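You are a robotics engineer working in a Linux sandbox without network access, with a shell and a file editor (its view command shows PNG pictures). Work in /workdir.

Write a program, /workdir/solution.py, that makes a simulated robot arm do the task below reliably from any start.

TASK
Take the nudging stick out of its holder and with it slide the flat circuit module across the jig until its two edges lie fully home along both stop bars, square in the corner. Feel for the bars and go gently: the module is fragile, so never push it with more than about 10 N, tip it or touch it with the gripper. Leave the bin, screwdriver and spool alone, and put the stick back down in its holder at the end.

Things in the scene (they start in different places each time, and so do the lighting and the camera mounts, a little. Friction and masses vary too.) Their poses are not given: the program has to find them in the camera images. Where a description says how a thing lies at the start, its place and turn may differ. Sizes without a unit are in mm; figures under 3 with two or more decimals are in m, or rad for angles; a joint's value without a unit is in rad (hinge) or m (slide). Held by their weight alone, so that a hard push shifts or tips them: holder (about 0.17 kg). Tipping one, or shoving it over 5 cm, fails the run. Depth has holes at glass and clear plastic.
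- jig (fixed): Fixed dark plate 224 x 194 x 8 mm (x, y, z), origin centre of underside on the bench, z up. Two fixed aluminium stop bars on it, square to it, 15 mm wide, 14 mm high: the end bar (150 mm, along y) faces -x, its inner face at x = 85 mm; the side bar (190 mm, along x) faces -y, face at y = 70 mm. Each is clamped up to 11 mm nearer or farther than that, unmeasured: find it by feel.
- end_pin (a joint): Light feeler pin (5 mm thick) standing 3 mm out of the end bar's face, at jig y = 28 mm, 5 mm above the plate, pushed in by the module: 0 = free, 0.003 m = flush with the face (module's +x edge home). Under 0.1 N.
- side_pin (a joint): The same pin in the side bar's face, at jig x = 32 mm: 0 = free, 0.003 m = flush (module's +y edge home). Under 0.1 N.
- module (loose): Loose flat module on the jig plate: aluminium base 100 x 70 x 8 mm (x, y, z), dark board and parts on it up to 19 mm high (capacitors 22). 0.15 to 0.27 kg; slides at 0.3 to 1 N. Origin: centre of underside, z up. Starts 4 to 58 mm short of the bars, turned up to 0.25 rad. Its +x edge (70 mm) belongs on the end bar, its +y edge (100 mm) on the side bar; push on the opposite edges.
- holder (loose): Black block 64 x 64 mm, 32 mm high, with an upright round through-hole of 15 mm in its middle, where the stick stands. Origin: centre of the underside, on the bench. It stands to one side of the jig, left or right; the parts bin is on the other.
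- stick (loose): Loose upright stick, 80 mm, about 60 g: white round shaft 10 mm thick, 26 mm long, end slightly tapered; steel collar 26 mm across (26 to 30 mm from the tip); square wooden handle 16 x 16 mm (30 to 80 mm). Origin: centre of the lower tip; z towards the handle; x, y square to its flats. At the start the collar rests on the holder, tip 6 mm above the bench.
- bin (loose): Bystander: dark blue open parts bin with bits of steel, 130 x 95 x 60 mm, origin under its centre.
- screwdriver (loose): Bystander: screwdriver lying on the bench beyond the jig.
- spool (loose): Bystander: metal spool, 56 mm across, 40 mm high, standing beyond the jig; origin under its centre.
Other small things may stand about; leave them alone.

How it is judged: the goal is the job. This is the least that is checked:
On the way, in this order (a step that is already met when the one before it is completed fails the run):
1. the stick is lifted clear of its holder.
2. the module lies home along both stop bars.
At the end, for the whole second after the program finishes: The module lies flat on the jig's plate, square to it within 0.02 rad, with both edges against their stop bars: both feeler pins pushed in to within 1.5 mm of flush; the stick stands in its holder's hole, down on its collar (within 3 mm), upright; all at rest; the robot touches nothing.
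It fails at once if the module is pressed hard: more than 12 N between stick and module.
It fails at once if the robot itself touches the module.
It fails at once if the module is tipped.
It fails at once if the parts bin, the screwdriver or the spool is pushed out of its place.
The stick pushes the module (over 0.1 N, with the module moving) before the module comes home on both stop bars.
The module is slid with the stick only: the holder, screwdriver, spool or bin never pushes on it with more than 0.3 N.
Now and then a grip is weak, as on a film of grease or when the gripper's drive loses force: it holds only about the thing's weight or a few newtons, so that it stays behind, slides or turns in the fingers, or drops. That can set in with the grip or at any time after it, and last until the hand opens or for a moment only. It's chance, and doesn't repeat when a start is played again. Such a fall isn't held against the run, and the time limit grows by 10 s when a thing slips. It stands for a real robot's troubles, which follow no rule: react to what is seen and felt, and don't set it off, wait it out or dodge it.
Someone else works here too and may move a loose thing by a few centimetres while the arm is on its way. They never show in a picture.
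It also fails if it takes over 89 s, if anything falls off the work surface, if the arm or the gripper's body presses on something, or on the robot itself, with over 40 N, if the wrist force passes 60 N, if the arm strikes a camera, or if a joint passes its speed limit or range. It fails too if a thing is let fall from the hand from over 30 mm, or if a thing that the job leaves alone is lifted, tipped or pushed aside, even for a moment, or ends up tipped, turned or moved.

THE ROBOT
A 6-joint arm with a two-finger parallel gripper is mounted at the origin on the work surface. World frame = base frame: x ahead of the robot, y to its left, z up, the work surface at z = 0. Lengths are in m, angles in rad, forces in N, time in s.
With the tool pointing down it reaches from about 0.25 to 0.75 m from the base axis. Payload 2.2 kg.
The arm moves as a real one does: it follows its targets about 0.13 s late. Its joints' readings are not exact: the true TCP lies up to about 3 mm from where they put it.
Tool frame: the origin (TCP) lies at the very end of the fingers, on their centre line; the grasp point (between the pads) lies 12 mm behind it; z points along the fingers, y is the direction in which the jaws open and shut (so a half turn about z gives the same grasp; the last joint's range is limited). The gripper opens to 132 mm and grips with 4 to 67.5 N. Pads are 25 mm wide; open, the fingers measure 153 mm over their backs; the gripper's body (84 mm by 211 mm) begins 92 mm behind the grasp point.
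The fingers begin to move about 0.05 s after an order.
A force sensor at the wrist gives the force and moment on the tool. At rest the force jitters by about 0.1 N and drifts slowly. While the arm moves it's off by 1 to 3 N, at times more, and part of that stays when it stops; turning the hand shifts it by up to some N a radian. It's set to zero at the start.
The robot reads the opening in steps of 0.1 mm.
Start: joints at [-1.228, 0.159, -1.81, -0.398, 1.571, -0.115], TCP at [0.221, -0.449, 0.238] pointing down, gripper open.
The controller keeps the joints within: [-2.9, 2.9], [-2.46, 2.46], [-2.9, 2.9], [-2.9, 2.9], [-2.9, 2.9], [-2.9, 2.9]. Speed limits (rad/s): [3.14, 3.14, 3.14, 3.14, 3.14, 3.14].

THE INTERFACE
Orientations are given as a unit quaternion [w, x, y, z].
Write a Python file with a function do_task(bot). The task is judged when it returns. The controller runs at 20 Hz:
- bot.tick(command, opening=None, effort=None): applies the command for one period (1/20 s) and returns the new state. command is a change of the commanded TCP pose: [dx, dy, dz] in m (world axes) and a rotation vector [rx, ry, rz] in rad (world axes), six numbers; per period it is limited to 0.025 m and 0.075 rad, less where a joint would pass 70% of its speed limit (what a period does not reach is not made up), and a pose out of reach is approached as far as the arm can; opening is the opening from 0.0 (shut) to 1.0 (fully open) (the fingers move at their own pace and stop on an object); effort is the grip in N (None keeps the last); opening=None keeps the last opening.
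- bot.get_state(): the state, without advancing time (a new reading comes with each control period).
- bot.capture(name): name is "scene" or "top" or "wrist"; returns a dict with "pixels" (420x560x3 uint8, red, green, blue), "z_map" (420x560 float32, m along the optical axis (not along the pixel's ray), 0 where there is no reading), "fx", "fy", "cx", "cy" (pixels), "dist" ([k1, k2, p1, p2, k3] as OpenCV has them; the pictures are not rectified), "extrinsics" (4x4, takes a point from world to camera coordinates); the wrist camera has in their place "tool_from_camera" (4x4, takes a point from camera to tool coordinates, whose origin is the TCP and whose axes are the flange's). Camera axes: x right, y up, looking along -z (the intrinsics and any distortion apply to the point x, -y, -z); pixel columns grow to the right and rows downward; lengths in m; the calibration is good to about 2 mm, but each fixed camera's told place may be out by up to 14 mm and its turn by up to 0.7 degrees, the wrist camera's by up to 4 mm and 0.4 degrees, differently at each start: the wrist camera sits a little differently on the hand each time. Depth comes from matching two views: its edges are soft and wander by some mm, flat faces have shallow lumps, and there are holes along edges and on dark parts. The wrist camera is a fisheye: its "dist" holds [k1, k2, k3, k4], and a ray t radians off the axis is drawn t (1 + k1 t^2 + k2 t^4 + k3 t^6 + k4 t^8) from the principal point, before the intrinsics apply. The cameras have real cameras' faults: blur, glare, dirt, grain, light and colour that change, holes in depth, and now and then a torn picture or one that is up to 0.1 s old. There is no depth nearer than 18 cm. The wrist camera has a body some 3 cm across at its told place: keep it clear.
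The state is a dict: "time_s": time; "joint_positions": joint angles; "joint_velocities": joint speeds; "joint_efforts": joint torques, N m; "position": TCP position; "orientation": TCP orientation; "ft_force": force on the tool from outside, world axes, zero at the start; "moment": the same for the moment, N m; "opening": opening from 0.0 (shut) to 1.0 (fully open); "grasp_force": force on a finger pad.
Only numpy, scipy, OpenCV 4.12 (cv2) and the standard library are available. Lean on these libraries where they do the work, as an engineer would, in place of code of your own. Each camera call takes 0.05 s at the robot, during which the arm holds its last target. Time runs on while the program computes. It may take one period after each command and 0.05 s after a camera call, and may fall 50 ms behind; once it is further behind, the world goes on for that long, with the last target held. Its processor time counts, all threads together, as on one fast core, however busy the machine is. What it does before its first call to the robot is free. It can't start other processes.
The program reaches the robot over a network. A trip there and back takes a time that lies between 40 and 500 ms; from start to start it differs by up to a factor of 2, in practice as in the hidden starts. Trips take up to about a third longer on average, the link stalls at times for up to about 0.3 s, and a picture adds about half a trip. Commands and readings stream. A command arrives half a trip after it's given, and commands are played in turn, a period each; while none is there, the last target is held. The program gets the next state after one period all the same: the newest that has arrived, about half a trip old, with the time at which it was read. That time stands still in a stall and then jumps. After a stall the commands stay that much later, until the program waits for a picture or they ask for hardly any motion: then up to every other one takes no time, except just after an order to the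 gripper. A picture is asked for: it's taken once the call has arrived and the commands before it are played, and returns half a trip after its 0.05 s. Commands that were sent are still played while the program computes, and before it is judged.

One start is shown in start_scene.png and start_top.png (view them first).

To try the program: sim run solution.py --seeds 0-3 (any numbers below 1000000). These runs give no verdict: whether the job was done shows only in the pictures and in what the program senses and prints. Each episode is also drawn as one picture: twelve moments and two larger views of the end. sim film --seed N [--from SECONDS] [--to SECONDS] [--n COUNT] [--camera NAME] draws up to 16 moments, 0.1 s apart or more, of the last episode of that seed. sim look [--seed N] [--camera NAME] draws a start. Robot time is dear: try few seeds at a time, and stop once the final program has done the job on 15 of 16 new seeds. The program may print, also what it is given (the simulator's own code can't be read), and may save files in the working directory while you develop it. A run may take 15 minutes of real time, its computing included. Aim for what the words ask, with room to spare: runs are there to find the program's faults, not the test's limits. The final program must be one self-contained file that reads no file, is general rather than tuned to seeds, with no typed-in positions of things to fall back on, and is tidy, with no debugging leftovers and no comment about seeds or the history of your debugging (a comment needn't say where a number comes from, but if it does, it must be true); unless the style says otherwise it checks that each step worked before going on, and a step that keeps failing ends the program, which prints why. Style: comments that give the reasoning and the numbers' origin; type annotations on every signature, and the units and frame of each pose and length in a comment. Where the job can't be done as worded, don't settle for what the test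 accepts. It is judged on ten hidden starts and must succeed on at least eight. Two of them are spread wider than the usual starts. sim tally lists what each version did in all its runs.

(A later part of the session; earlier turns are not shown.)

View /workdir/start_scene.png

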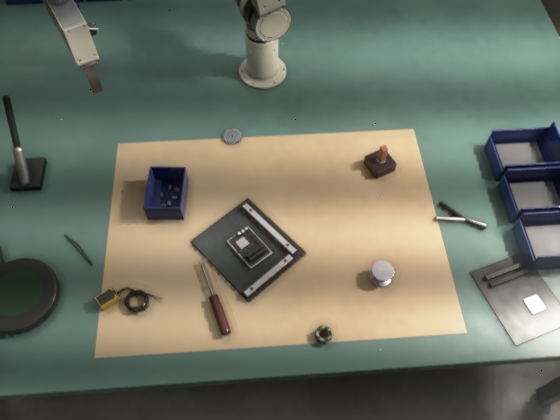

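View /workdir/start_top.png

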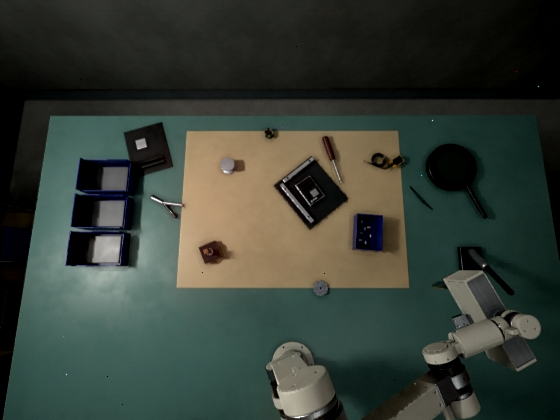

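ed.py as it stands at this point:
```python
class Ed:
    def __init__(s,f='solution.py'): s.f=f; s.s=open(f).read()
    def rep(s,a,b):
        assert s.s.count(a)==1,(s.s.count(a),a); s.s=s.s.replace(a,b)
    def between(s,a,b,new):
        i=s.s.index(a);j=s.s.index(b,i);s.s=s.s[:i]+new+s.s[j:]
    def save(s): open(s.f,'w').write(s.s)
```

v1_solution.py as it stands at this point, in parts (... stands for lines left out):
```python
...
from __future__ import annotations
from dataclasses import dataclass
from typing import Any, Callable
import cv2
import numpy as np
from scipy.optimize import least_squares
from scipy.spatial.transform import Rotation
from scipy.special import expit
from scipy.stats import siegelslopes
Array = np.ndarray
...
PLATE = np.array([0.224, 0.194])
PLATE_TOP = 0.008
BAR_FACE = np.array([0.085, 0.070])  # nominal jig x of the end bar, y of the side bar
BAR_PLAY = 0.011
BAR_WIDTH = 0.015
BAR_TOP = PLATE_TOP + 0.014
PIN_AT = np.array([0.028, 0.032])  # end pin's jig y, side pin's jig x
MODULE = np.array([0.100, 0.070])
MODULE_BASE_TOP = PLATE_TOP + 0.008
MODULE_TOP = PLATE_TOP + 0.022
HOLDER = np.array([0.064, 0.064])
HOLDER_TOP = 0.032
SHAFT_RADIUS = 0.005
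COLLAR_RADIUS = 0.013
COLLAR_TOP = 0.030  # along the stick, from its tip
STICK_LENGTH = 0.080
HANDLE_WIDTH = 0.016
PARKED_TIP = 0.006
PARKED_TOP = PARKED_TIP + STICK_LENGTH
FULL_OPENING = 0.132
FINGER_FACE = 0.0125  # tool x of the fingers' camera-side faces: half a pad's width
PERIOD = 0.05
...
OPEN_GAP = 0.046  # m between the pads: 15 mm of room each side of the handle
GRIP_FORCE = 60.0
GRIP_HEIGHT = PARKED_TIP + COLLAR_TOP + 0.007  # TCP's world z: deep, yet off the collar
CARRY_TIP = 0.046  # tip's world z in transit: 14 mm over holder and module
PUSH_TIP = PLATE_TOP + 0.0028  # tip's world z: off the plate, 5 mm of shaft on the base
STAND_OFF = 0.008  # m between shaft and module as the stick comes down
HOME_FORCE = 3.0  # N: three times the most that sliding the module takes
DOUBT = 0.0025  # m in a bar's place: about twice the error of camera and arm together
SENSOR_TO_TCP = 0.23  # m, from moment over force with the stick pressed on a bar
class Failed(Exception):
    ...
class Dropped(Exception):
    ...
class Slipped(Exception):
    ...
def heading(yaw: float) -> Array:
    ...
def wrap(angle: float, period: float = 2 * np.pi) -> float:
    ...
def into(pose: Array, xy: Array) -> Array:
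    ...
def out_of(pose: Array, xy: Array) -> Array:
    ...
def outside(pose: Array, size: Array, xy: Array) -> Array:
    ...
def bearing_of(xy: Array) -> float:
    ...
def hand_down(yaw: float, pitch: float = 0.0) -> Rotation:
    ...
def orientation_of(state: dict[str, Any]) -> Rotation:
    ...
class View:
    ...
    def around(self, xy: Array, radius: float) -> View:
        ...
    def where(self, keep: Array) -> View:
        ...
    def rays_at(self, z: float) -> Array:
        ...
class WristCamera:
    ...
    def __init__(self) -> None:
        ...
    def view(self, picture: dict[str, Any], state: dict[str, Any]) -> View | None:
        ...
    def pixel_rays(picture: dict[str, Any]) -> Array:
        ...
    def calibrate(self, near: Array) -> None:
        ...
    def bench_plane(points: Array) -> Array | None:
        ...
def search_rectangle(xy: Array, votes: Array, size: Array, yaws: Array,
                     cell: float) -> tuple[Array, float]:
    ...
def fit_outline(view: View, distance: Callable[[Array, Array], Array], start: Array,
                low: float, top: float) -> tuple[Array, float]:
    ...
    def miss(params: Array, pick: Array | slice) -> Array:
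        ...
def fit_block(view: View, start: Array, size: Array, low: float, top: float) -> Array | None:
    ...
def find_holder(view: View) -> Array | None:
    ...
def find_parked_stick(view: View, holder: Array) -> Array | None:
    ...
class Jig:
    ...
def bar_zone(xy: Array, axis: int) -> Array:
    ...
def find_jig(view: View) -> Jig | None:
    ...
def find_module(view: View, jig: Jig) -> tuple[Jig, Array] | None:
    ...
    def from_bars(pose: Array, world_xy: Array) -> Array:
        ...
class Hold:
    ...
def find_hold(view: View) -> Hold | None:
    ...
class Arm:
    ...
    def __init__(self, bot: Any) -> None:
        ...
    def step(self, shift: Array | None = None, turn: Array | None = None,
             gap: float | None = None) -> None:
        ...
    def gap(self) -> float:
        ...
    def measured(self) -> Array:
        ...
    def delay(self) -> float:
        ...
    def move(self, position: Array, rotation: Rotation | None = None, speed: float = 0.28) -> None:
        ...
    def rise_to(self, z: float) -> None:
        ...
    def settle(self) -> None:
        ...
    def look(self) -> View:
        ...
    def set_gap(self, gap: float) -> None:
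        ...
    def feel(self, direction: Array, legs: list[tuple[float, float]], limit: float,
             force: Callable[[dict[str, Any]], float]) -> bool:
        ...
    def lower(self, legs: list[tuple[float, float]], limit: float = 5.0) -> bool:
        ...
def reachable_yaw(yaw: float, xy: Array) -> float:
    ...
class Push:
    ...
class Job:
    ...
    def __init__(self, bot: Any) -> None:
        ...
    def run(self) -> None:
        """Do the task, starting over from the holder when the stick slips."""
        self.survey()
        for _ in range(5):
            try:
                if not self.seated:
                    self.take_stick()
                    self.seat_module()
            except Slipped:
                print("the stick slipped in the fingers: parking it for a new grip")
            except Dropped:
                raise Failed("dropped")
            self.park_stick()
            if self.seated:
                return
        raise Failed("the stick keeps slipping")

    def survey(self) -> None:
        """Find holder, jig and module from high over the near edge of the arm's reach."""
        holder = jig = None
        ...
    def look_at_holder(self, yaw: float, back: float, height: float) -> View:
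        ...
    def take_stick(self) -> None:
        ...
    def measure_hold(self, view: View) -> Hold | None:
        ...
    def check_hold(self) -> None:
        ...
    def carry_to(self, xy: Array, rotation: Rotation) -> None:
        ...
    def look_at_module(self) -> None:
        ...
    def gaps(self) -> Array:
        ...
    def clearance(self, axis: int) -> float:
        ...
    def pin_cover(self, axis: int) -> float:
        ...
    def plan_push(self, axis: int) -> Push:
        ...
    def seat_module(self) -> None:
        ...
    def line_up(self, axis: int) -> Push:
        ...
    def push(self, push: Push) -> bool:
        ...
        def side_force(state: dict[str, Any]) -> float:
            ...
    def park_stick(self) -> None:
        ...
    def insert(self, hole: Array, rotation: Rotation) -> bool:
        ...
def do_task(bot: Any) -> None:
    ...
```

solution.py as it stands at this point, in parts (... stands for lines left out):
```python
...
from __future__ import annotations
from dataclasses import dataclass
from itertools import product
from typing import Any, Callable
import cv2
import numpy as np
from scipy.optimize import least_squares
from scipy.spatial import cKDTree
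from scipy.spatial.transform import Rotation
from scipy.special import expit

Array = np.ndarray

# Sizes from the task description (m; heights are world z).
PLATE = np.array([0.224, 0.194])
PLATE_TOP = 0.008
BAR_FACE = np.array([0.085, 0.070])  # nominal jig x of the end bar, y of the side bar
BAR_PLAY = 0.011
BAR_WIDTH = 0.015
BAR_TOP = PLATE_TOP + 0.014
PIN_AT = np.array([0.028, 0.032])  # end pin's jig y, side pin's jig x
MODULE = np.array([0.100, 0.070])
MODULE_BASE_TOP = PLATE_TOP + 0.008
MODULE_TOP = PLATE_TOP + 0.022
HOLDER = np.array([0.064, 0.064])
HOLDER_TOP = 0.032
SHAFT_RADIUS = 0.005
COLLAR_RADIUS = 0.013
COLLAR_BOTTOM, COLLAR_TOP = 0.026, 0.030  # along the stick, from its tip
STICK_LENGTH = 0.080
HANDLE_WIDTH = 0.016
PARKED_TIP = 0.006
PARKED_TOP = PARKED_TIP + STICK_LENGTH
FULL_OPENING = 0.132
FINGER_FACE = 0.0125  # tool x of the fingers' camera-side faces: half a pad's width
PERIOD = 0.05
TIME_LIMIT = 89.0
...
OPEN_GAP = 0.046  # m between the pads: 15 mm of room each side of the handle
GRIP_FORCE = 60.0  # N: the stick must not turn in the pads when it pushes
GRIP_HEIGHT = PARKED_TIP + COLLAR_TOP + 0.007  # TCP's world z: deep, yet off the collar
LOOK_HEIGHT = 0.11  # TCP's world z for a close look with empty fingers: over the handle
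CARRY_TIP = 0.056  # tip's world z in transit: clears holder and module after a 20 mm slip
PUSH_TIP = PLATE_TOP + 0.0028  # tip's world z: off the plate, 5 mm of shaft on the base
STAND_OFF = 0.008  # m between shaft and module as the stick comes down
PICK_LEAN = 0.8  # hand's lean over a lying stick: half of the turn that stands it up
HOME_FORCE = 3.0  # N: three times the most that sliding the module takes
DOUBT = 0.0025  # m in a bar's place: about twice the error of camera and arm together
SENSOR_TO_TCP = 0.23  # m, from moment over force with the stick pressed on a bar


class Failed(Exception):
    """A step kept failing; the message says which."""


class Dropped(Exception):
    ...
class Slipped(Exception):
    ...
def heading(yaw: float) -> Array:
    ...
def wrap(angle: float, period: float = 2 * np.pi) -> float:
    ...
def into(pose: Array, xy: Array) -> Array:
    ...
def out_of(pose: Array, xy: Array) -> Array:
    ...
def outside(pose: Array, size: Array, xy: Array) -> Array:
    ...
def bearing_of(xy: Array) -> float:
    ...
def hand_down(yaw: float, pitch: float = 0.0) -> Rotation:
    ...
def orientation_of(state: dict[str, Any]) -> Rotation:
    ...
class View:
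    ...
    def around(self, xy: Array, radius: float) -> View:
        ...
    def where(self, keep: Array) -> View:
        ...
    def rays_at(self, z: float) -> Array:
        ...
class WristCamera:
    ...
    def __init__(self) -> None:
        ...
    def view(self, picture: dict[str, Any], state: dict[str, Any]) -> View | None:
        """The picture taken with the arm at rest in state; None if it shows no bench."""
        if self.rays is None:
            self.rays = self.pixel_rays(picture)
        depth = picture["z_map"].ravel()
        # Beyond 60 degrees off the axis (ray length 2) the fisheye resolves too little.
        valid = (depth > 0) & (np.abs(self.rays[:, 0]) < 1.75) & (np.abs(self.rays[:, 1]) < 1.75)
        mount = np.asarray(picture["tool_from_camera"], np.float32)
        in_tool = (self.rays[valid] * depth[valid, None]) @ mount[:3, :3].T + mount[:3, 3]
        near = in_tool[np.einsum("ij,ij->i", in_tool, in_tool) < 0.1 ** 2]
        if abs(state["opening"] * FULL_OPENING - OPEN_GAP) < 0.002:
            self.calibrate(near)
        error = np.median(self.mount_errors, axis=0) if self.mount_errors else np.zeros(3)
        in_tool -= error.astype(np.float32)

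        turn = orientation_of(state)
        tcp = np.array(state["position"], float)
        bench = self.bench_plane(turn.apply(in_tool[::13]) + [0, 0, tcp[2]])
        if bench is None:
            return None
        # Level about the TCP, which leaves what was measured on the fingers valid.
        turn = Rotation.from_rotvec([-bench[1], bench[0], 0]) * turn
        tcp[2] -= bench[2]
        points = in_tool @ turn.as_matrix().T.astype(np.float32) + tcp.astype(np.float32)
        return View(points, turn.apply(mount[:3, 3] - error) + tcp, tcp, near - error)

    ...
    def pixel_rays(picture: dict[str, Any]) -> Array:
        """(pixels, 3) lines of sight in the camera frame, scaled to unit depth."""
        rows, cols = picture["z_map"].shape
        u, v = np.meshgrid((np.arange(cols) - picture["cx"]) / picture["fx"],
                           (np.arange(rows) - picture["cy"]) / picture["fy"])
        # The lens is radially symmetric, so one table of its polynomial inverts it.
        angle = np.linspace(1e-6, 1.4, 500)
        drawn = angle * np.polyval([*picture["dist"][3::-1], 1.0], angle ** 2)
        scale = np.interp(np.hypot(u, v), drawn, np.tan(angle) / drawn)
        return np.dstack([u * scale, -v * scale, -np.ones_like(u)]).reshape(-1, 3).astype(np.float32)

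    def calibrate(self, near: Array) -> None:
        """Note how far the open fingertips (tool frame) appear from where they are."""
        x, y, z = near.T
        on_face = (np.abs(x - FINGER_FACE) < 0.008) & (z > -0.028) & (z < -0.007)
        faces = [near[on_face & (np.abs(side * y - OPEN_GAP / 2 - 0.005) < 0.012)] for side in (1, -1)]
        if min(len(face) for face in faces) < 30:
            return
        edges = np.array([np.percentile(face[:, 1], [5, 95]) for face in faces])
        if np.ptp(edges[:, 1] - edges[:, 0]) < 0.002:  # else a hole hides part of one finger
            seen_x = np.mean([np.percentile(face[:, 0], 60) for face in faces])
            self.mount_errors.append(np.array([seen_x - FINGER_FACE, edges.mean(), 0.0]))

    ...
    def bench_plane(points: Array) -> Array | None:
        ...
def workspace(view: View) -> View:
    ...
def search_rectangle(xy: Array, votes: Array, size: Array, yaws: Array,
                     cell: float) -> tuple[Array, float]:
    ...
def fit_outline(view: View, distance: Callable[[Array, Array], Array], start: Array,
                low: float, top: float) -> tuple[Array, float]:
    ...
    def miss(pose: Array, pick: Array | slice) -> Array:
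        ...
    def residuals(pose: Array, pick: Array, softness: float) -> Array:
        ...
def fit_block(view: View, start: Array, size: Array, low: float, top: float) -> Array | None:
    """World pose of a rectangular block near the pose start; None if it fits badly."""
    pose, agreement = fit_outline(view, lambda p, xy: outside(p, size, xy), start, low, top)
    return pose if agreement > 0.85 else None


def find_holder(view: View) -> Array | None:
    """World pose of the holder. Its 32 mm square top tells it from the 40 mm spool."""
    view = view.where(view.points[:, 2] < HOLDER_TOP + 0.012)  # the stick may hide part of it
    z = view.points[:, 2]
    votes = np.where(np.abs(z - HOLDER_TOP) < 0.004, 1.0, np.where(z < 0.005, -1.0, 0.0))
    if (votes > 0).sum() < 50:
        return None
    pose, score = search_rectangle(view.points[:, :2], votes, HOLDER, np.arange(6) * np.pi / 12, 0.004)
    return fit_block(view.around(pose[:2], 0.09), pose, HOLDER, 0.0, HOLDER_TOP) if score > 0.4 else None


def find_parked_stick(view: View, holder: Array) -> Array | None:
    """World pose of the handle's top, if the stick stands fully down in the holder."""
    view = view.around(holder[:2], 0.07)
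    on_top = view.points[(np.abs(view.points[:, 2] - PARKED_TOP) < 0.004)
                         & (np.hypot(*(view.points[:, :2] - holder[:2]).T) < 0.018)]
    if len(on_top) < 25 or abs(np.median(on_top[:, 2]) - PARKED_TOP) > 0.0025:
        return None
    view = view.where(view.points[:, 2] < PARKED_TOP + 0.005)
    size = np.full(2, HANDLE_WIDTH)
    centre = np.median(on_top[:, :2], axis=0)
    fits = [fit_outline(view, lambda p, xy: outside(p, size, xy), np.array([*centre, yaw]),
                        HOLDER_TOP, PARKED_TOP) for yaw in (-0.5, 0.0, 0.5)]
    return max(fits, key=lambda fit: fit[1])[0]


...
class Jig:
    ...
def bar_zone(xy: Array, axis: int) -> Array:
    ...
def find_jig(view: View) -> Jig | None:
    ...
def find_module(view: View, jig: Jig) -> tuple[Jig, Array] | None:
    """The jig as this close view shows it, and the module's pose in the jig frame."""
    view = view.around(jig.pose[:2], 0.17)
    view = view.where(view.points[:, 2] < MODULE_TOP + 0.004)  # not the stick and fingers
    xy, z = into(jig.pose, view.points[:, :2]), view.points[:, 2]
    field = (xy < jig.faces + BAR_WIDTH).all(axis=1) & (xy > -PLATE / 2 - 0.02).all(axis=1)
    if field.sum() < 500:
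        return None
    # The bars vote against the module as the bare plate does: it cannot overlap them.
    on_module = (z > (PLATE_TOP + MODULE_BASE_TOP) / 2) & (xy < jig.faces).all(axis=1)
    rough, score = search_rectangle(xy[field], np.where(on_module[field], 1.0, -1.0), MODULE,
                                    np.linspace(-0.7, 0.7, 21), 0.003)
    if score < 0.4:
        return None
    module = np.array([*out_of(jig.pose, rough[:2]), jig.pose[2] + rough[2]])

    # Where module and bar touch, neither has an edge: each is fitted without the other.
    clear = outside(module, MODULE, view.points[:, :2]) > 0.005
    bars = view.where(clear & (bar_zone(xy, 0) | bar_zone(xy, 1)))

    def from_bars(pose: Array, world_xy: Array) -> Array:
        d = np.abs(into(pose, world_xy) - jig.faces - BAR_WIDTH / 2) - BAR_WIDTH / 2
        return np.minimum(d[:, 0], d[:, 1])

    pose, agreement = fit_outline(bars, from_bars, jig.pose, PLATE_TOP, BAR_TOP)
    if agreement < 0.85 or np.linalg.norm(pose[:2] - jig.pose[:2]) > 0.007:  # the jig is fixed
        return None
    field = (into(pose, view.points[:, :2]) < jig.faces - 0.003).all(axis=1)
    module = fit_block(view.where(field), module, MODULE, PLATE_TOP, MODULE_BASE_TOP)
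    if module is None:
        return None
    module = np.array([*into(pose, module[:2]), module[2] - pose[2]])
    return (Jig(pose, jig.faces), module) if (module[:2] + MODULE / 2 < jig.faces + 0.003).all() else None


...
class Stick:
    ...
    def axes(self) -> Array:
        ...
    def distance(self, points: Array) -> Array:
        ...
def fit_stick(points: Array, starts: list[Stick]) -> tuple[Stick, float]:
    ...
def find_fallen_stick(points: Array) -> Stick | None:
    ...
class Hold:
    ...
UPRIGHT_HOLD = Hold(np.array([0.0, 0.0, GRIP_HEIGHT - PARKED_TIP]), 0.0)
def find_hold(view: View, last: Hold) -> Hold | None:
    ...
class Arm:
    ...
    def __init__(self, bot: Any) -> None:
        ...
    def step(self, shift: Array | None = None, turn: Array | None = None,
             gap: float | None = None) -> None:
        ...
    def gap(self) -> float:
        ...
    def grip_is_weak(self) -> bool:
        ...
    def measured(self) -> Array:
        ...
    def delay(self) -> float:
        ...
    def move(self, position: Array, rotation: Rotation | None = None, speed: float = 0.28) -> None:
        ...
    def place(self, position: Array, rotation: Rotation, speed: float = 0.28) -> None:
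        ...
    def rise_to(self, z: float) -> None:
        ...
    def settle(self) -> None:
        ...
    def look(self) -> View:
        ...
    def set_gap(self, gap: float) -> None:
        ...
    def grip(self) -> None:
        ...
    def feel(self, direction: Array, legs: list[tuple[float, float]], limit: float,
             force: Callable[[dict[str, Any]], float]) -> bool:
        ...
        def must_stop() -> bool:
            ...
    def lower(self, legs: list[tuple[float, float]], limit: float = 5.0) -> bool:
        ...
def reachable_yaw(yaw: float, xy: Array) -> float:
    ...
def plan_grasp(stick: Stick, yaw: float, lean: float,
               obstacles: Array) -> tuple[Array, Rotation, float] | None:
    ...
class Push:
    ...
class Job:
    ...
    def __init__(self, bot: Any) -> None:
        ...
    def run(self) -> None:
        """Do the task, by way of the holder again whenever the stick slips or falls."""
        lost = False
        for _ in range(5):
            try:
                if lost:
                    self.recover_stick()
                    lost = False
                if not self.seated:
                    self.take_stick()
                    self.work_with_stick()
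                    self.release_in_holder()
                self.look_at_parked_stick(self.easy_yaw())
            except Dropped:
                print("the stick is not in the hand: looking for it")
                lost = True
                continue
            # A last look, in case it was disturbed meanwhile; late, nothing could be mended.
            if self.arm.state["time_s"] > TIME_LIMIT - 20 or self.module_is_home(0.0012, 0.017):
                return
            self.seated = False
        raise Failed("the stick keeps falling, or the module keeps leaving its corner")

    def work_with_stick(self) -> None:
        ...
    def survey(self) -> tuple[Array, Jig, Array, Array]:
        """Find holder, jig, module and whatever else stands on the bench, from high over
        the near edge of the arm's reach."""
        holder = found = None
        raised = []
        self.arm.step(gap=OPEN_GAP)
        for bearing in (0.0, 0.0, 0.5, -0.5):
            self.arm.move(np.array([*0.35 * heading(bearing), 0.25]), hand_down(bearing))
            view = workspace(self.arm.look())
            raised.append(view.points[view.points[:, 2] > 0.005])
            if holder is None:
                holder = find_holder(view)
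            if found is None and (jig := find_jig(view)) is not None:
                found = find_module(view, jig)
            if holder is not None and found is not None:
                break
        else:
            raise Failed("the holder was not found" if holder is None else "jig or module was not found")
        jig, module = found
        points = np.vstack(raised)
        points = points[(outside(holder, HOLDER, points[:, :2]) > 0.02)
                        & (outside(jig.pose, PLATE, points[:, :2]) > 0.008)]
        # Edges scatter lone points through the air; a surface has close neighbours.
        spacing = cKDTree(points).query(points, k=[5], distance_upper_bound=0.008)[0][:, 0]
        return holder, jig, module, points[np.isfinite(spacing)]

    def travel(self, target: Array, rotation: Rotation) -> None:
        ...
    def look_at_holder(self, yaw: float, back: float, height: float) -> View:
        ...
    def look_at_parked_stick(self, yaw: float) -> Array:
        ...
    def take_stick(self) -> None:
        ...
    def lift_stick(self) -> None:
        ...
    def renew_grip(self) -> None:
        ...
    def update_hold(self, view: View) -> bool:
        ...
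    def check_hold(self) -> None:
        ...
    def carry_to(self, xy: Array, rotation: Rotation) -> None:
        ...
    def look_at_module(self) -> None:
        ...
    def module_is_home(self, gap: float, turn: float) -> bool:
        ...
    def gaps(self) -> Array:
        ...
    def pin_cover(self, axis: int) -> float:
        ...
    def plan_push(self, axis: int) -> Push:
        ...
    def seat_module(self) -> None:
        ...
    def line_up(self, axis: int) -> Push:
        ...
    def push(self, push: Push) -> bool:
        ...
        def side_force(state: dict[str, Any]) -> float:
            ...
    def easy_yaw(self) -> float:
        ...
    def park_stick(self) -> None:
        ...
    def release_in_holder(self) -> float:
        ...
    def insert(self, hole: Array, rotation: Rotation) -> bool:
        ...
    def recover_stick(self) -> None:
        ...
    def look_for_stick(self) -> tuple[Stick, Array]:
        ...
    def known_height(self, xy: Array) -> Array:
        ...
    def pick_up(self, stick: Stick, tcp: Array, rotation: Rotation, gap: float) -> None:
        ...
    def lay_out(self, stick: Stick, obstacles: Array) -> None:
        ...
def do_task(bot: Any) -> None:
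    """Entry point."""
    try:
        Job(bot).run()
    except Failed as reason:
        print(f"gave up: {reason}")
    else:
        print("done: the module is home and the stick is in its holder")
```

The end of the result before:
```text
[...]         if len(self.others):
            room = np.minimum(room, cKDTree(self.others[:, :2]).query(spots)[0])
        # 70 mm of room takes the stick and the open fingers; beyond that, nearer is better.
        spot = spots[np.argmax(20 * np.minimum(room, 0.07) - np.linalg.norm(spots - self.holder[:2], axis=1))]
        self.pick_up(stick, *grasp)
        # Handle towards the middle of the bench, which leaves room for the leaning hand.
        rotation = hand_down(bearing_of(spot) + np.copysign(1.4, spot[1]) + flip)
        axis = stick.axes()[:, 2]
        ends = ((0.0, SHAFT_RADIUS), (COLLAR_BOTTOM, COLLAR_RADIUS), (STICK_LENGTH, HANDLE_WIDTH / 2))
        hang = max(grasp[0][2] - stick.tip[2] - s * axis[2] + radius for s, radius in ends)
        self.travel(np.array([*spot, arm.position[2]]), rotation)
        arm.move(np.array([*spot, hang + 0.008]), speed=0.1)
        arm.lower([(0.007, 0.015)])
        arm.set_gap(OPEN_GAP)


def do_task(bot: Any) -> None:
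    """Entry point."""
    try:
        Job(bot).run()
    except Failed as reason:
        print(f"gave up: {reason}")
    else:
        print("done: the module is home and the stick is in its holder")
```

```bash
cd /workdir; python3 - <<'E'
from ed import Ed
e=Ed()
e.between('''        u, v = np.meshgrid((np.arange(cols)''','''    def calibrate''','''        pixels = np.dstack(np.meshgrid(np.arange(cols), np.arange(rows))).reshape(-1, 1, 2).astype(np.float32)
        lens = np.array([[picture["fx"], 0, picture["cx"]], [0, picture["fy"], picture["cy"]], [0, 0, 1.0]])
        x, y = cv2.fisheye.undistortPoints(pixels, lens, np.array(picture["dist"][:4], float)).reshape(-1, 2).T
        return np.column_stack([x, -y, -np.ones_like(x)])  # this camera frame has y up and z back

''')
e.rep("# Beyond 60 degrees off the axis (ray length 2) the fisheye resolves too little.","# Beyond 60 degrees off the axis (tangent 1.75) the fisheye resolves too little.")
e.rep("> 0.007:  # the jig is fixed","> 0.010:  # the jig is fixed")
e.rep('''def find_parked_stick(''','''def about_tall_things(view: View) -> View:
    """The part of a view near anything about as high as the parked stick's handle."""
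    tall = view.points[np.abs(view.points[:, 2] - PARKED_TOP + 0.007) < 0.012, :2]
    if len(tall) == 0:
        return view
    return view.where(np.isfinite(cKDTree(tall).query(view.points[:, :2], distance_upper_bound=0.08)[0]))


def find_parked_stick(''')
e.rep("                holder = find_holder(view)\n","                holder = find_holder(about_tall_things(view))\n")
e.rep('''                if not self.seated:
                    self.take_stick()
                    self.work_with_stick()
                    self.release_in_holder()
                self.look_at_parked_stick(self.easy_yaw())
''','''                if self.seated:
                    self.look_at_parked_stick(self.easy_yaw())
                else:
                    self.take_stick()
                    self.work_with_stick()
                    self.park_stick()
''')
e.rep('''        Job(bot).run()
    except Failed as reason:
        print(f"gave up: {reason}")
    else:
        print("done: the module is home and the stick is in its holder")''','''        job = Job(bot)
        job.run()
    except Failed as reason:
        print(f"gave up: {reason}")
    else:
        end, side = job.gaps() * 1000
        print(f"done: the stick is in its holder; the module is seen {end:.1f} mm from the end bar, "
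              f"{side:.1f} mm from the side bar and {job.module[2]:.3f} rad off square")''')
e.rep("the end bar, y of the side bar\nBAR_PLAY","the end bar, y of the side bar\nBAR_PLAY")
e.save()
E
cat > t6.py <<'E'
import pickle,glob,numpy as np,time
import solution as S
from solution import *
sr=S.search_rectangle;sc=[]
def sr2(*a):r=sr(*a);sc.append(round(r[1],2));return r
S.search_rectangle=sr2
fo=S.fit_outline
def fo2(*a):r=fo(*a);sc.append(('f',round(r[1],2)));return r
S.fit_outline=fo2
seen=set()
for f in sorted(glob.glob('d/r_*')):
    log,caps=pickle.load(open(f,'rb'));cam=WristCamera();sc.clear();t0=time.process_time()
    v=workspace(cam.view(*caps[0][1:]));t1=time.process_time();h=find_holder(about_tall_things(v));t2=time.process_time()
    k=tuple(h[:2].round(2)) if h is not None else f
    if k in seen:continue
    seen.add(k);j=find_jig(v);m=j and find_module(v,j)
    print(f[4:11],h is not None and h[:2].round(3),m is not None,[x if type(x)!=tuple else x[1] for x in sc],round(t1-t0,2),round(t2-t1,2),round(time.process_time()-t2,2))
E
OMP_NUM_THREADS=1 python3 t6.py; sed -n 318,620p solution.py
```

```text
2184086 [ 0.515 -0.258] True [0.59, 0.9, 0.86, 0.93, 0.94, 0.95, 0.96] 0.05 0.06 0.33
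2184236 [0.457 0.335] True [0.63, 0.97, 0.86, 0.97, 0.88, 0.95, 0.96] 0.05 0.05 0.32
2186104 [ 0.494 -0.206] True [0.62, 0.93, 0.89, 0.91, 0.93, 0.95, 0.93] 0.04 0.05 0.24
2186110 [ 0.485 -0.207] True [0.57, 0.94, 0.85, 0.93, 0.87, 0.95, 0.95] 0.05 0.05 0.28
2186140 [0.415 0.356] True [0.58, 0.93, 0.82, 0.92, 0.86, 0.94, 0.95] 0.04 0.06 0.28
2186270 [0.493 0.172] True [0.66, 0.98, 0.86, 0.92, 0.93, 0.95, 0.95] 0.05 0.06 0.29
2186647 [0.411 0.386] True [0.56, 0.89, 0.91, 0.91, 0.84, 0.9, 0.93] 0.04 0.05 0.26
2187768 [ 0.513 -0.177] True [0.62, 0.97, 0.87, 0.89, 0.92, 0.93, 0.94] 0.04 0.06 0.26
2187824 [ 0.388 -0.247] True [0.6, 0.92, 0.89, 0.94, 0.92, 0.95, 0.96] 0.05 0.04 0.3
2188189 [0.489 0.36 ] True [0.55, 0.93, 0.85, 0.9, 0.92, 0.95, 0.94] 0.05 0.05 0.26
2188352 [0.439 0.383] True [0.63, 0.98, 0.86, 0.92, 0.88, 0.93, 0.93] 0.04 0.05 0.26
2188414 [ 0.453 -0.286] True [0.64, 0.96, 0.88, 0.92, 0.86, 0.93, 0.95] 0.04 0.05 0.25
2188464 [0.39  0.219] True [0.58, 0.95, 0.82, 0.93, 0.8, 0.93, 0.95] 0.05 0.05 0.27
2192050 [0.419 0.258] True [0.6, 0.96, 0.82, 0.92, 0.91, 0.92, 0.92] 0.05 0.05 0.28
2192066 [ 0.356 -0.348] True [0.63, 0.94, 0.86, 0.9, 0.85, 0.94, 0.93] 0.05 0.06 0.26
2192091 [0.477 0.298] True [0.63, 0.95, 0.85, 0.94, 0.88, 0.97, 0.94] 0.03 0.04 0.28
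2192149 [ 0.358 -0.243] True [0.65, 0.96, 0.8, 0.95, 0.8, 0.96, 0.94] 0.05 0.06 0.28
2193493 [0.343 0.362] True [0.57, 0.91, 0.85, 0.88, 0.86, 0.93, 0.93] 0.06 0.06 0.25
2193502 [ 0.312 -0.354] True [0.56, 0.94, 0.83, 0.94, 0.77, 0.94, 0.92] 0.04 0.05 0.26
2193673 [ 0.439 -0.346] True [0.55, 0.93, 0.88, 0.91, 0.89, 0.97, 0.96] 0.05 0.05 0.34
2193677 [0.427 0.339] True [0.63, 0.95, 0.84, 0.94, 0.84, 0.94, 0.95] 0.05 0.05 0.27
2195881 [ 0.37  -0.343] True [0.61, 0.94, 0.89, 0.94, 0.85, 0.96, 0.94] 0.04 0.05 0.3
2195905 [0.48 0.2 ] True [0.6, 0.96, 0.85, 0.91, 0.9, 0.9, 0.92] 0.05 0.06 0.29
2196011 [ 0.464 -0.407] True [0.5, 0.94, 0.88, 0.94, 0.83, 0.94, 0.94] 0.04 0.05 0.26
2196056 [ 0.445 -0.322] True [0.61, 0.94, 0.87, 0.91, 0.87, 0.95, 0.94] 0.04 0.06 0.31
2197020 [0.387 0.201] True [0.65, 0.97, 0.84, 0.93, 0.86, 0.94, 0.94] 0.04 0.06 0.29
2197084 [ 0.422 -0.364] True [0.54, 0.92, 0.8, 0.91, 0.86, 0.91, 0.93] 0.05 0.05 0.29
2197086 [0.333 0.397] True [0.61, 0.89, 0.79, 0.93, 0.88, 0.91, 0.94] 0.05 0.06 0.35
2197099 [ 0.503 -0.353] True [0.6, 0.92, 0.87, 0.93, 0.84, 0.94, 0.95] 0.05 0.05 0.29
def find_parked_stick(view: View, holder: Array) -> Array | None:
    """World pose of the handle's top, if the stick stands fully down in the holder."""
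    view = view.around(holder[:2], 0.07)
    on_top = view.points[(np.abs(view.points[:, 2] - PARKED_TOP) < 0.004)
                         & (np.hypot(*(view.points[:, :2] - holder[:2]).T) < 0.018)]
    if len(on_top) < 25 or abs(np.median(on_top[:, 2]) - PARKED_TOP) > 0.0025:
        return None
    view = view.where(view.points[:, 2] < PARKED_TOP + 0.005)
    size = np.full(2, HANDLE_WIDTH)
    centre = np.median(on_top[:, :2], axis=0)
    fits = [fit_outline(view, lambda p, xy: outside(p, size, xy), np.array([*centre, yaw]),
                        HOLDER_TOP, PARKED_TOP) for yaw in (-0.5, 0.0, 0.5)]
    return max(fits, key=lambda fit: fit[1])[0]


@dataclass
class Jig:
    """Where the jig and its bars are."""

    pose: Array  # world
    faces: Array  # jig x of the end bar's inner face, jig y of the side bar's


def bar_zone(xy: Array, axis: int) -> Array:
    """Mask of the jig-frame points where the bar across axis can be, short of its ends."""
    return ((np.abs(xy[:, axis] - BAR_FACE[axis] - BAR_WIDTH / 2) < BAR_PLAY + BAR_WIDTH / 2 + 0.008)
            & (np.abs(xy[:, 1 - axis] + 0.008) < (0.052, 0.070)[axis]))


def find_jig(view: View) -> Jig | None:
    """Search the whole view for the plate, then tell its way round by the bars."""
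    z = view.points[:, 2]
    votes = np.where(z < PLATE_TOP / 2, -1.0, np.where(z < MODULE_TOP, 1.0, 0.0))
    pose, score = search_rectangle(view.points[:, :2], votes, PLATE, np.arange(36) * np.pi / 36, 0.006)
    view = view.around(pose[:2], 0.18)
    bare = view.where(view.points[:, 2] < PLATE_TOP + 0.004)  # a bar may overhang the outline
    pose = fit_block(bare, pose, PLATE, 0.0, PLATE_TOP) if score > 0.5 else None
    if pose is None:
        return None
    tops = view.points[np.abs(view.points[:, 2] - BAR_TOP) < 0.0025, :2]
    options = []
    for turned in (pose, pose + [0, 0, np.pi]):
        xy = into(turned, tops)
        options.append((turned, [xy[bar_zone(xy, axis), axis] for axis in (0, 1)]))
    pose, bars = max(options, key=lambda option: min(map(len, option[1])))
    if min(map(len, bars)) < 60:
        return None
    return Jig(pose, np.array([np.median(bar) for bar in bars]) - BAR_WIDTH / 2)


def find_module(view: View, jig: Jig) -> tuple[Jig, Array] | None:
    """The jig as this close view shows it, and the module's pose in the jig frame."""
    view = view.around(jig.pose[:2], 0.17)
    view = view.where(view.points[:, 2] < MODULE_TOP + 0.004)  # not the stick and fingers
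    xy, z = into(jig.pose, view.points[:, :2]), view.points[:, 2]
    field = (xy < jig.faces + BAR_WIDTH).all(axis=1) & (xy > -PLATE / 2 - 0.02).all(axis=1)
    if field.sum() < 500:
        return None
    # The bars vote against the module as the bare plate does: it cannot overlap them.
    on_module = (z > (PLATE_TOP + MODULE_BASE_TOP) / 2) & (xy < jig.faces).all(axis=1)
    rough, score = search_rectangle(xy[field], np.where(on_module[field], 1.0, -1.0), MODULE,
                                    np.linspace(-0.7, 0.7, 21), 0.003)
    if score < 0.4:
        return None
    module = np.array([*out_of(jig.pose, rough[:2]), jig.pose[2] + rough[2]])

    # Where module and bar touch, neither has an edge: each is fitted without the other.
    clear = outside(module, MODULE, view.points[:, :2]) > 0.005
    bars = view.where(clear & (bar_zone(xy, 0) | bar_zone(xy, 1)))

    def from_bars(pose: Array, world_xy: Array) -> Array:
        d = np.abs(into(pose, world_xy) - jig.faces - BAR_WIDTH / 2) - BAR_WIDTH / 2
        return np.minimum(d[:, 0], d[:, 1])

    pose, agreement = fit_outline(bars, from_bars, jig.pose, PLATE_TOP, BAR_TOP)
    if agreement < 0.85 or np.linalg.norm(pose[:2] - jig.pose[:2]) > 0.010:  # the jig is fixed
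        return None
    field = (into(pose, view.points[:, :2]) < jig.faces - 0.003).all(axis=1)
    module = fit_block(view.where(field), module, MODULE, PLATE_TOP, MODULE_BASE_TOP)
    if module is None:
        return None
    module = np.array([*into(pose, module[:2]), module[2] - pose[2]])
    return (Jig(pose, jig.faces), module) if (module[:2] + MODULE / 2 < jig.faces + 0.003).all() else None


@dataclass
class Stick:
    """The stick's pose, in the world or the tool frame."""

    tip: Array
    yaw: float  # about z: where the handle leans to; one pair of flats is parallel to that
    lean: float  # angle from z to the direction from tip to handle

    def axes(self) -> Array:
        """Columns: the normals of the handle's flats, then the direction tip to handle."""
        return Rotation.from_euler("ZY", [self.yaw, self.lean]).as_matrix()

    def distance(self, points: Array) -> Array:
        """Signed distance (m) of points from the stick's surface."""
        u, v, s = ((points - self.tip) @ self.axes()).T
        radius = np.hypot(u, v)
        parts = ((radius - SHAFT_RADIUS, 0.0, COLLAR_BOTTOM),
                 (radius - COLLAR_RADIUS, COLLAR_BOTTOM, COLLAR_TOP),
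                 (np.maximum(np.abs(u), np.abs(v)) - HANDLE_WIDTH / 2, COLLAR_TOP, STICK_LENGTH))
        return np.min([np.maximum(side, np.maximum(low - s, s - high)) for side, low, high in parts], axis=0)


def fit_stick(points: Array, starts: list[Stick]) -> tuple[Stick, float]:
    """The stick that best explains points, and the share of them within 1.5 mm of it."""
    fits = [least_squares(lambda p: Stick(p[:3], p[3], p[4]).distance(points),
                          [*start.tip, start.yaw, start.lean], loss="soft_l1", f_scale=0.001,
                          x_scale=[1, 1, 1, 20, 20], max_nfev=20) for start in starts]
    best = min(fits, key=lambda fit: fit.cost)
    return Stick(best.x[:3], best.x[3], best.x[4]), float(np.mean(np.abs(best.fun) < 0.0015))


def find_fallen_stick(points: Array) -> Stick | None:
    """The stick among world points that belong to nothing else, lying or standing."""
    if len(points) < 60:
        return None
    cell = 0.004
    index = ((points[:, :2] - points[:, :2].min(axis=0)) / cell).astype(int)
    counts = np.zeros(index.max(axis=0) + 1, int)
    np.add.at(counts, tuple(index.T), 1)
    # Lone points are depth noise; growing the rest by a cell bridges holes.
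    _, blobs = cv2.connectedComponents(cv2.dilate((counts > 1).astype(np.uint8), np.ones((3, 3))))
    labels = blobs[tuple(index.T)]
    sizes = np.bincount(labels[labels > 0], minlength=1)
    for label in np.argsort(-sizes)[:3]:
        if sizes[label] < 60:
            break
        blob = points[labels == label][::1 + sizes[label] // 400].astype(float)
        centre = blob.mean(axis=0)
        spread = np.linalg.svd(blob - centre, full_matrices=False)[2][0]
        starts = []
        for way in (spread, -spread):  # the handle, being thicker, draws the centre to 48 mm
            if way[2] > -0.5:
                starts.append(Stick(centre - 0.048 * way - [0, 0, 0.007], bearing_of(way), np.arccos(way[2])))
        top = blob[blob[:, 2] > np.percentile(blob[:, 2], 95) - 0.004].mean(axis=0)
        if top[2] > STICK_LENGTH - 0.005:
            starts = [Stick(top - [0, 0, STICK_LENGTH], yaw, 0.0) for yaw in (0.0, np.pi / 4)]
        stick, share = fit_stick(blob, starts)
        if share > 0.55 and np.ptp((blob - stick.tip) @ stick.axes()[:, 2]) > (0.045 if stick.lean > 0.3 else 0.0):
            return stick
    return None


@dataclass
class Hold:
    """How the stick sits in the hand. The pads fix it but for its place in tool x, z."""

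    tip: Array  # tool frame
    tilt: float  # about tool y: the angle from tool z to the direction of the tip


UPRIGHT_HOLD = Hold(np.array([0.0, 0.0, GRIP_HEIGHT - PARKED_TIP]), 0.0)


def find_hold(view: View, last: Hold) -> Hold | None:
    """Measure the held stick by what shows of it between and beyond the fingers."""
    points = view.near_hand
    between = np.abs(points[:, 1]) < 0.005
    if last.tilt > 0.5:  # picked up off the bench: all of it is in sight
        start = Stick(last.tip, 0.0, np.pi + last.tilt)
        near = points[(start.distance(points) < 0.008) & (between | (points[:, 2] > 0.005))]
        if len(near) < 80:
            return None
        stick, share = fit_stick(near, [start])
        return Hold(stick.tip * [1, 0, 1], stick.lean - np.pi) if share > 0.6 else None

    # Otherwise the collar hides the shaft. The handle's camera-side face is the line
    # near the fingers' direction with most points on it; the collar juts out from it.
    x, z = points[between][:, [0, 2]].T
    near = (np.abs(x) < 0.03) & (z < 0.045)
    if near.sum() < 30:
        return None
    slopes, crossings = np.arange(-0.3, 0.7, 0.02), np.arange(-0.005, 0.025, 0.0005)
    on_line = np.abs((x[near] - slopes[:, None] * z[near])[:, None] - crossings[:, None]) < 0.0009
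    face = on_line[np.unravel_index(on_line.sum(axis=2).argmax(), on_line.shape[:2])]
    face_x, face_z = x[near][face], z[near][face]
    if len(face_x) < 30 or np.ptp(face_z) < 0.015:
        return None
    slope, x_at_tcp = np.polyfit(face_z, face_x, 1)
    if abs(slope) < 0.035:  # within the noise of so short a face: it is gripped upright
        slope, x_at_tcp = 0.0, np.median(face_x)
    tilt = float(np.arctan(slope))
    along, across = np.array([np.sin(tilt), np.cos(tilt)]), np.array([np.cos(tilt), -np.sin(tilt)])
    origin = np.array([x_at_tcp, 0.0]) - across * HANDLE_WIDTH / 2  # on the stick's axis
    s, r = ((np.c_[x, z] - origin) @ np.c_[along, across]).T
    face_end = np.percentile(s[near][face], 90)
    collar = s[(r > HANDLE_WIDTH / 2 + 0.0015) & (r < COLLAR_RADIUS + 0.001)
               & (s > face_end - 0.005) & (s < face_end + 0.016)]
    if len(collar) < 8:
        return None
    collar = collar[collar < np.percentile(collar, 10) + 0.005]  # its top, not its blurred edge
    tip = origin + along * (np.median(collar) + COLLAR_TOP)
    return Hold(np.array([tip[0], 0.0, tip[1]]), tilt)


# ------------------------------------------------------------------- motion

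class Arm:
    """Streams Cartesian moves and keeps track of where they have sent the TCP."""

    def __init__(self, bot: Any) -> None:
        self.bot = bot
        self.camera = WristCamera()
        self.state = bot.get_state()
        self.position = np.array(self.state["position"], float)  # world
        self.rotation = orientation_of(self.state)  # tool to world
        self.z_shift = 0.0  # world z less the z that the robot reports
        self.fresh = True  # whether the last period brought a new reading
        self.holding = False
        self.picture_times: list[float] = []

    def step(self, shift: Array | None = None, turn: Array | None = None,
             gap: float | None = None) -> None:
        """One period: shift (m) and turn (rotation vector) in world axes; jaw gap in m."""
        shift, turn = (np.zeros(3) if v is None else v for v in (shift, turn))
        before = self.state["time_s"]
        self.state = self.bot.tick([*shift, *turn], None if gap is None else gap / FULL_OPENING, GRIP_FORCE)
        self.fresh = self.state["time_s"] > before
        self.position = self.position + shift
        self.rotation = Rotation.from_rotvec(turn) * self.rotation
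        if self.holding and self.gap() < HANDLE_WIDTH / 2:
            self.holding = False
            raise Dropped

    def gap(self) -> float:
        """Measured distance between the pads (m)."""
        return self.state["opening"] * FULL_OPENING

    def grip_is_weak(self) -> bool:
        """Whether the stick is held with less than half the force asked for."""
        return self.holding and self.state["grasp_force"] < GRIP_FORCE / 2

    def measured(self) -> Array:
        """Measured TCP position (world)."""
        return self.state["position"] + np.array([0, 0, self.z_shift])

    def delay(self) -> float:
        """Time (s) from giving a command to reading its effect: a picture takes about
        a trip more than its period, and the arm follows 0.13 s late."""
        return float(np.median(self.picture_times)) - PERIOD + 0.13

    def move(self, position: Array, rotation: Rotation | None = None, speed: float = 0.28) -> None:
        """Straight, eased move of the TCP (world) at a mean speed in m/s.

        The last joint stands at the TCP's bearing less the hand's yaw. The yaw is
        therefore counted from the bearing, so that no turn runs through that joint's limit.
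        """
        upright = hand_down(0.0)
        ends, twists = [], []
        for place, turn in ((self.position, self.rotation),
                            (position, self.rotation if rotation is None else rotation)):
            yaw, pitch, roll = (turn * upright.inv()).as_euler("ZYX")
            twists.append(wrap(yaw - bearing_of(place)))
            ends.append(np.array([*place, bearing_of(place) + twists[-1], pitch, roll]))
        change = ends[1] - ends[0]
        distance = np.linalg.norm(change[:3])
        # Easing peaks at 1.5 times the mean: 0.85 rad/s stays under 0.075 rad a period,
        # 1.1 rad/s under 70% of a joint's speed, and the root under 1.5 m/s^2.
        duration = max(distance / speed, np.linalg.norm(change[3:]) / 0.85,
                       abs(twists[1] - twists[0]) / 1.1, 2 * np.sqrt(distance),
                       np.linalg.norm(change[4:]) / 0.5)  # leaning swings the whole forearm
        for u in np.linspace(0, 1, int(duration / PERIOD) + 2)[1:]:
            pose = ends[0] + change * u * u * (3 - 2 * u)
            turn = Rotation.from_euler("ZYX", pose[3:]) * upright * self.rotation.inv()
            self.step(pose[:3] - self.position, turn.as_rotvec())

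    def place(self, position: Array, rotation: Rotation, speed: float = 0.28) -> None:
        """move(), then take out what the joints' friction has left over."""
        self.move(position, rotation, speed)
        for _ in range(3):
            self.settle()
            miss = np.linalg.norm(self.position - position)
            self.move(position, rotation, speed)
            if miss < 0.004:
                return
        raise Failed(f"the arm does not reach {position.round(3)}")

    def rise_to(self, z: float) -> None:
        """Go straight up to world z, unless the TCP is above it."""
        if self.position[2] < z:
            self.move(np.array([*self.position[:2], z]))

    def settle(self) -> None:
        """Wait until the readings show the arm at rest, and count on from there."""
        until = self.state["time_s"] + self.delay() if self.picture_times else 0.0
        for waited in range(40):
            self.step()
            arrived = np.linalg.norm(self.measured() - self.position) < 0.003 or waited > 20
            still = np.abs(self.state["joint_velocities"]).max() < 0.012
            if self.fresh and arrived and still and self.state["time_s"] >= until:
                break
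        self.position, self.rotation = self.measured(), orientation_of(self.state)

    def look(self) -> View:
        """A wrist picture with the arm at rest; the world's z is re-based on it."""
        self.settle()
        for _ in range(4):
            before = self.state["time_s"]
            picture = self.bot.capture("wrist")
```

```bash
cd /workdir; python3 - <<'E'
from ed import Ed
e=Ed()
e.rep("return pose if agreement > 0.85 else None","return pose if agreement > GOOD_FIT else None")
e.rep("if agreement < 0.85 or","if agreement < GOOD_FIT or")
e.rep("if score > 0.4 else None\n\n\ndef about","if score > 0.3 else None\n\n\ndef about")
e.rep("SENSOR_TO_TCP =","GOOD_FIT = 0.8  # share of edge pixels that must agree with an outline; true fits reach 0.9\nSENSOR_TO_TCP =")
e.save()
E
python3 mkdev.py; time sim run dev.py --seeds 30-35 | grep -v -e drawn | cut -c1-260
```

```text
seed 30: ran (39.93 s, 0.52 s of it while the program computed)
  peaks (forces smoothed over 0.04 s; joint_speed as a share of its limit): {'wrist_N': 4.88, 'joint_speed': 0.41}
  printed:
      2.3 survey ([487.5, -184.9, 383.6], [600.7, 89.6, 149.5], [89.7, 71.7], [8.6, -4.3, 130.0], 4091, 'delay', 0.29)
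      9.3 take_stick ([488.6, -185.0, 381.4], [-0.2, 0.0, 37.2], 0.0, 'mount', [[-1.9, -0.1, 0.0]], 3)
     11.0 look_at_module ('gaps', [31.6, 41.4], 0.128, 'hold', [-0.2, 0.0, 37.4], 0.0)
     19.1 push (1, [0.0, 1.0], True, 'side 4.2N fz 0.4', 'short', -2.1)
     21.3 look_at_module ('gaps', [29.4, 0.2], -0.0, 'hold', [-0.1, 0.0, 37.7], 0.0)
     27.8 push (0, [1.0, 0.15], True, 'side 5.0N fz 1.1', 'short', -1.9)
     29.1 look_at_module ('gaps', [-0.8, 0.1], -0.009, 'hold', [-0.0, 0.0, 38.0], 0.0)
     34.5 insert ([487.8, -184.2], True, 'side 0.5N fz 0.7', 'hold', [-0.1, 0.0, 37.6], 0.0)
     36.4 park_stick [487.7, -184.1, 383.3]
     38.3 look_at_module ('gaps', [-1.0, 0.5], -0.012, 'hold', [-0.1, 0.0, 37.6], 0.0)
    done: the stick is in its holder; the module is seen -1.0 mm from the end bar, 0.5 mm from the side bar and -0.012 rad off square
    d/r_2202178_29642.pkl
seed 31: ran (39.3 s, 0.55 s of it while the program computed)
  peaks (forces smoothed over 0.04 s; joint_speed as a share of its limit): {'wrist_N': 5.15, 'joint_speed': 0.43}
  printed:
      2.2 survey ([355.6, 253.8, 344.8], [445.4, 73.9, 6229.9], [88.5, 65.5], [4.2, -8.0, -192.9], 4423, 'delay', 0.24)
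      9.2 take_stick ([355.0, 252.4, 339.4], [0.7, 0.0, 37.3], 0.0, 'mount', [[2.1, 3.2, 0.0]], 3)
     10.9 look_at_module ('gaps', [34.0, 38.6], -0.198, 'hold', [0.7, 0.0, 37.2], 0.0)
     18.7 push (1, [0.0, 1.0], True, 'side 5.3N fz 1.3', 'short', -2.3)
     21.1 look_at_module ('gaps', [37.4, 0.1], -0.001, 'hold', [0.6, 0.0, 37.1], 0.0)
     27.5 push (0, [1.0, 0.15], True, 'side 4.5N fz 2.2', 'short', -1.5)
     28.8 look_at_module ('gaps', [-0.2, 0.3], 0.002, 'hold', [0.5, 0.0, 37.5], 0.0)
     34.3 insert ([354.0, 251.9], True, 'side 0.6N fz 1.2', 'hold', [0.6, 0.0, 36.9], 0.0)
     36.1 park_stick [353.9, 251.7, 336.3]
     37.7 look_at_module ('gaps', [-0.4, 0.2], -0.007, 'hold', [0.6, 0.0, 36.9], 0.0)
    done: the stick is in its holder; the module is seen -0.4 mm from the end bar, 0.2 mm from the side bar and -0.007 rad off square
    d/r_2202173_29643.pkl
seed 32: ran (38.59 s, 0.6 s of it while the program computed)
  peaks (forces smoothed over 0.04 s; joint_speed as a share of its limit): {'wrist_N': 4.08, 'joint_speed': 0.39}
  printed:
      2.2 survey ([481.9, 361.8, 1304.6], [466.2, 10.4, 5989.9], [88.8, 68.5], [2.3, 5.8, 27.9], 4514, 'delay', 0.25)
      9.6 take_stick ([480.0, 361.4, 1291.8], [-0.2, 0.0, 37.3], 0.0, 'mount', [[0.4, -0.4, 0.0]], 3)
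     11.5 look_at_module ('gaps', [36.5, 28.0], 0.025, 'hold', [-0.3, 0.0, 37.2], 0.0)
     17.4 push (1, [0.0, 1.0], True, 'side 4.1N fz 1.4', 'short', -1.7)
     19.8 look_at_module ('gaps', [35.3, -0.8], -0.004, 'hold', [-0.2, 0.0, 36.9], 0.0)
     26.2 push (0, [1.0, 0.15], True, 'side 4.2N fz 0.5', 'short', -2.0)
     27.5 look_at_module ('gaps', [-0.3, 0.2], 0.0, 'hold', [-0.2, 0.0, 37.1], 0.0)
     33.3 insert ([479.0, 361.1], True, 'side 0.5N fz 0.8', 'hold', [-0.2, 0.0, 37.0], 0.0)
     35.3 park_stick [478.6, 360.9, 1294.0]
     37.1 look_at_module ('gaps', [-0.6, 0.0], -0.011, 'hold', [-0.2, 0.0, 37.0], 0.0)
    done: the stick is in its holder; the module is seen -0.6 mm from the end bar, 0.0 mm from the side bar and -0.011 rad off square
    d/r_2202165_29646.pkl
seed 33: ran (45.12 s, 0.45 s of it while the program computed)
  peaks (forces smoothed over 0.04 s; joint_speed as a share of its limit): {'wrist_N': 4.25, 'joint_speed': 0.39}
  printed:
      2.2 survey ([470.6, -234.8, -87.0], [578.1, 54.3, 5883.3], [86.3, 69.8], [-9.6, -5.6, 135.6], 4008, 'delay', 0.23)
      9.1 take_stick ([473.4, -234.6, 1493.2], [0.8, 0.0, 36.9], 0.0, 'mount', [[3.7, -0.1, 0.0]], 3)
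     11.3 look_at_module ('gaps', [46.2, 40.4], 0.134, 'hold', [0.7, 0.0, 37.5], 0.0)
     15.4 push (0, [1.0, 0.0], False, 'side 1.2N fz 1.3', 'short', 32.6)
     17.8 look_at_module ('gaps', [32.0, 41.3], 0.117, 'hold', [0.8, 0.0, 37.3], 0.0)
     24.9 push (1, [0.0, 1.0], True, 'side 4.4N fz 1.2', 'short', -2.1)
     27.2 look_at_module ('gaps', [28.6, -0.6], 0.002, 'hold', [0.9, 0.0, 37.2], 0.0)
     32.9 push (0, [1.0, 0.15], True, 'side 4.4N fz 1.0', 'short', -1.7)
     34.5 look_at_module ('gaps', [-0.8, 0.2], -0.004, 'hold', [0.9, 0.0, 37.5], 0.0)
     39.9 insert ([473.1, -233.5], True, 'side 0.6N fz 1.2', 'hold', [0.7, 0.0, 37.7], 0.0)
     41.7 park_stick [473.0, -233.4, -76.2]
     43.5 look_at_module ('gaps', [-0.7, 0.1], -0.004, 'hold', [0.7, 0.0, 37.7], 0.0)
    done: the stick is in its holder; the module is seen -0.7 mm from the end bar, 0.1 mm from the side bar and -0.004 rad off square
    d/r_2202210_29647.pkl
seed 34: ran (39.96 s, 0.57 s of it while the program computed)
  peaks (forces smoothed over 0.04 s; joint_speed as a share of its limit): {'wrist_N': 4.52, 'joint_speed': 0.44}
  printed:
      2.2 survey ([346.5, 298.4, 418.0], [493.7, -10.9, 241.2], [84.5, 79.8], [6.1, -8.6, 246.5], 4437, 'delay', 0.21)
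      9.1 take_stick ([347.1, 296.9, 421.8], [0.6, 0.0, 37.4], 0.0, 'mount', [[-2.3, -1.4, 0.0]], 3)
     11.1 look_at_module ('gaps', [28.2, 53.8], 0.252, 'hold', [0.7, 0.0, 37.4], 0.0)
     19.9 push (1, [0.0, 1.0], True, 'side 4.4N fz 0.8', 'short', -2.2)
     22.1 look_at_module ('gaps', [23.4, -0.0], 0.005, 'hold', [0.7, 0.0, 37.0], 0.0)
     27.8 push (0, [1.0, 0.15], True, 'side 4.6N fz 1.4', 'short', -1.9)
     29.2 look_at_module ('gaps', [-0.7, 0.4], -0.008, 'hold', [0.8, 0.0, 37.3], 0.0)
     34.6 insert ([346.5, 297.1], True, 'side 0.5N fz 1.2', 'hold', [0.7, 0.0, 37.3], 0.0)
     36.4 park_stick [346.3, 296.7, 420.6]
     38.4 look_at_module ('gaps', [-0.8, 0.5], 0.0, 'hold', [0.7, 0.0, 37.3], 0.0)
    done: the stick is in its holder; the module is seen -0.8 mm from the end bar, 0.5 mm from the side bar and 0.000 rad off square
    d/r_2202739_31793.pkl
seed 35: ran (45.23 s, 0.48 s of it while the program computed)
  peaks (forces smoothed over 0.04 s; joint_speed as a share of its limit): {'wrist_N': 4.55, 'joint_speed': 0.53}
  printed:
      2.2 survey ([346.7, 368.8, 1160.4], [556.7, 12.5, 717.8], [75.1, 78.6], [10.8, -4.6, -230.9], 4857, 'delay', 0.26)
      9.8 take_stick ([347.5, 369.3, 1170.7], [-0.0, 0.0, 37.4], 0.0, 'mount', [[-1.9, 0.7, 0.0]], 3)
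     12.4 look_at_module ('gaps', [14.4, 48.5], -0.224, 'hold', [-0.1, 0.0, 37.9], 0.0)
     24.1 push (1, [-0.15, 1.0], True, 'side 4.5N fz 1.2', 'short', -3.1)
     26.3 look_at_module ('gaps', [22.1, -0.3], -0.001, 'hold', [0.0, 0.0, 37.7], 0.0)
     32.5 push (0, [1.0, 0.15], True, 'side 4.4N fz 2.1', 'short', -2.7)
     33.9 look_at_module ('gaps', [-0.8, -0.2], 0.001, 'hold', [0.0, 0.0, 38.2], 0.0)
     39.6 insert ([346.3, 368.8], True, 'side 0.5N fz 1.1', 'hold', [0.1, 0.0, 37.8], 0.0)
     41.5 park_stick [346.0, 368.4, 1176.4]
     43.6 look_at_module ('gaps', [-0.7, -0.0], -0.008, 'hold', [0.1, 0.0, 37.8], 0.0)
    done: the stick is in its holder; the module is seen -0.7 mm from the end bar, -0.0 mm from the side bar and -0.008 rad off square
    d/r_2202823_31798.pkl
6 run

real	2m5.005s
user	0m0.046s
sys	0m0.023s
```

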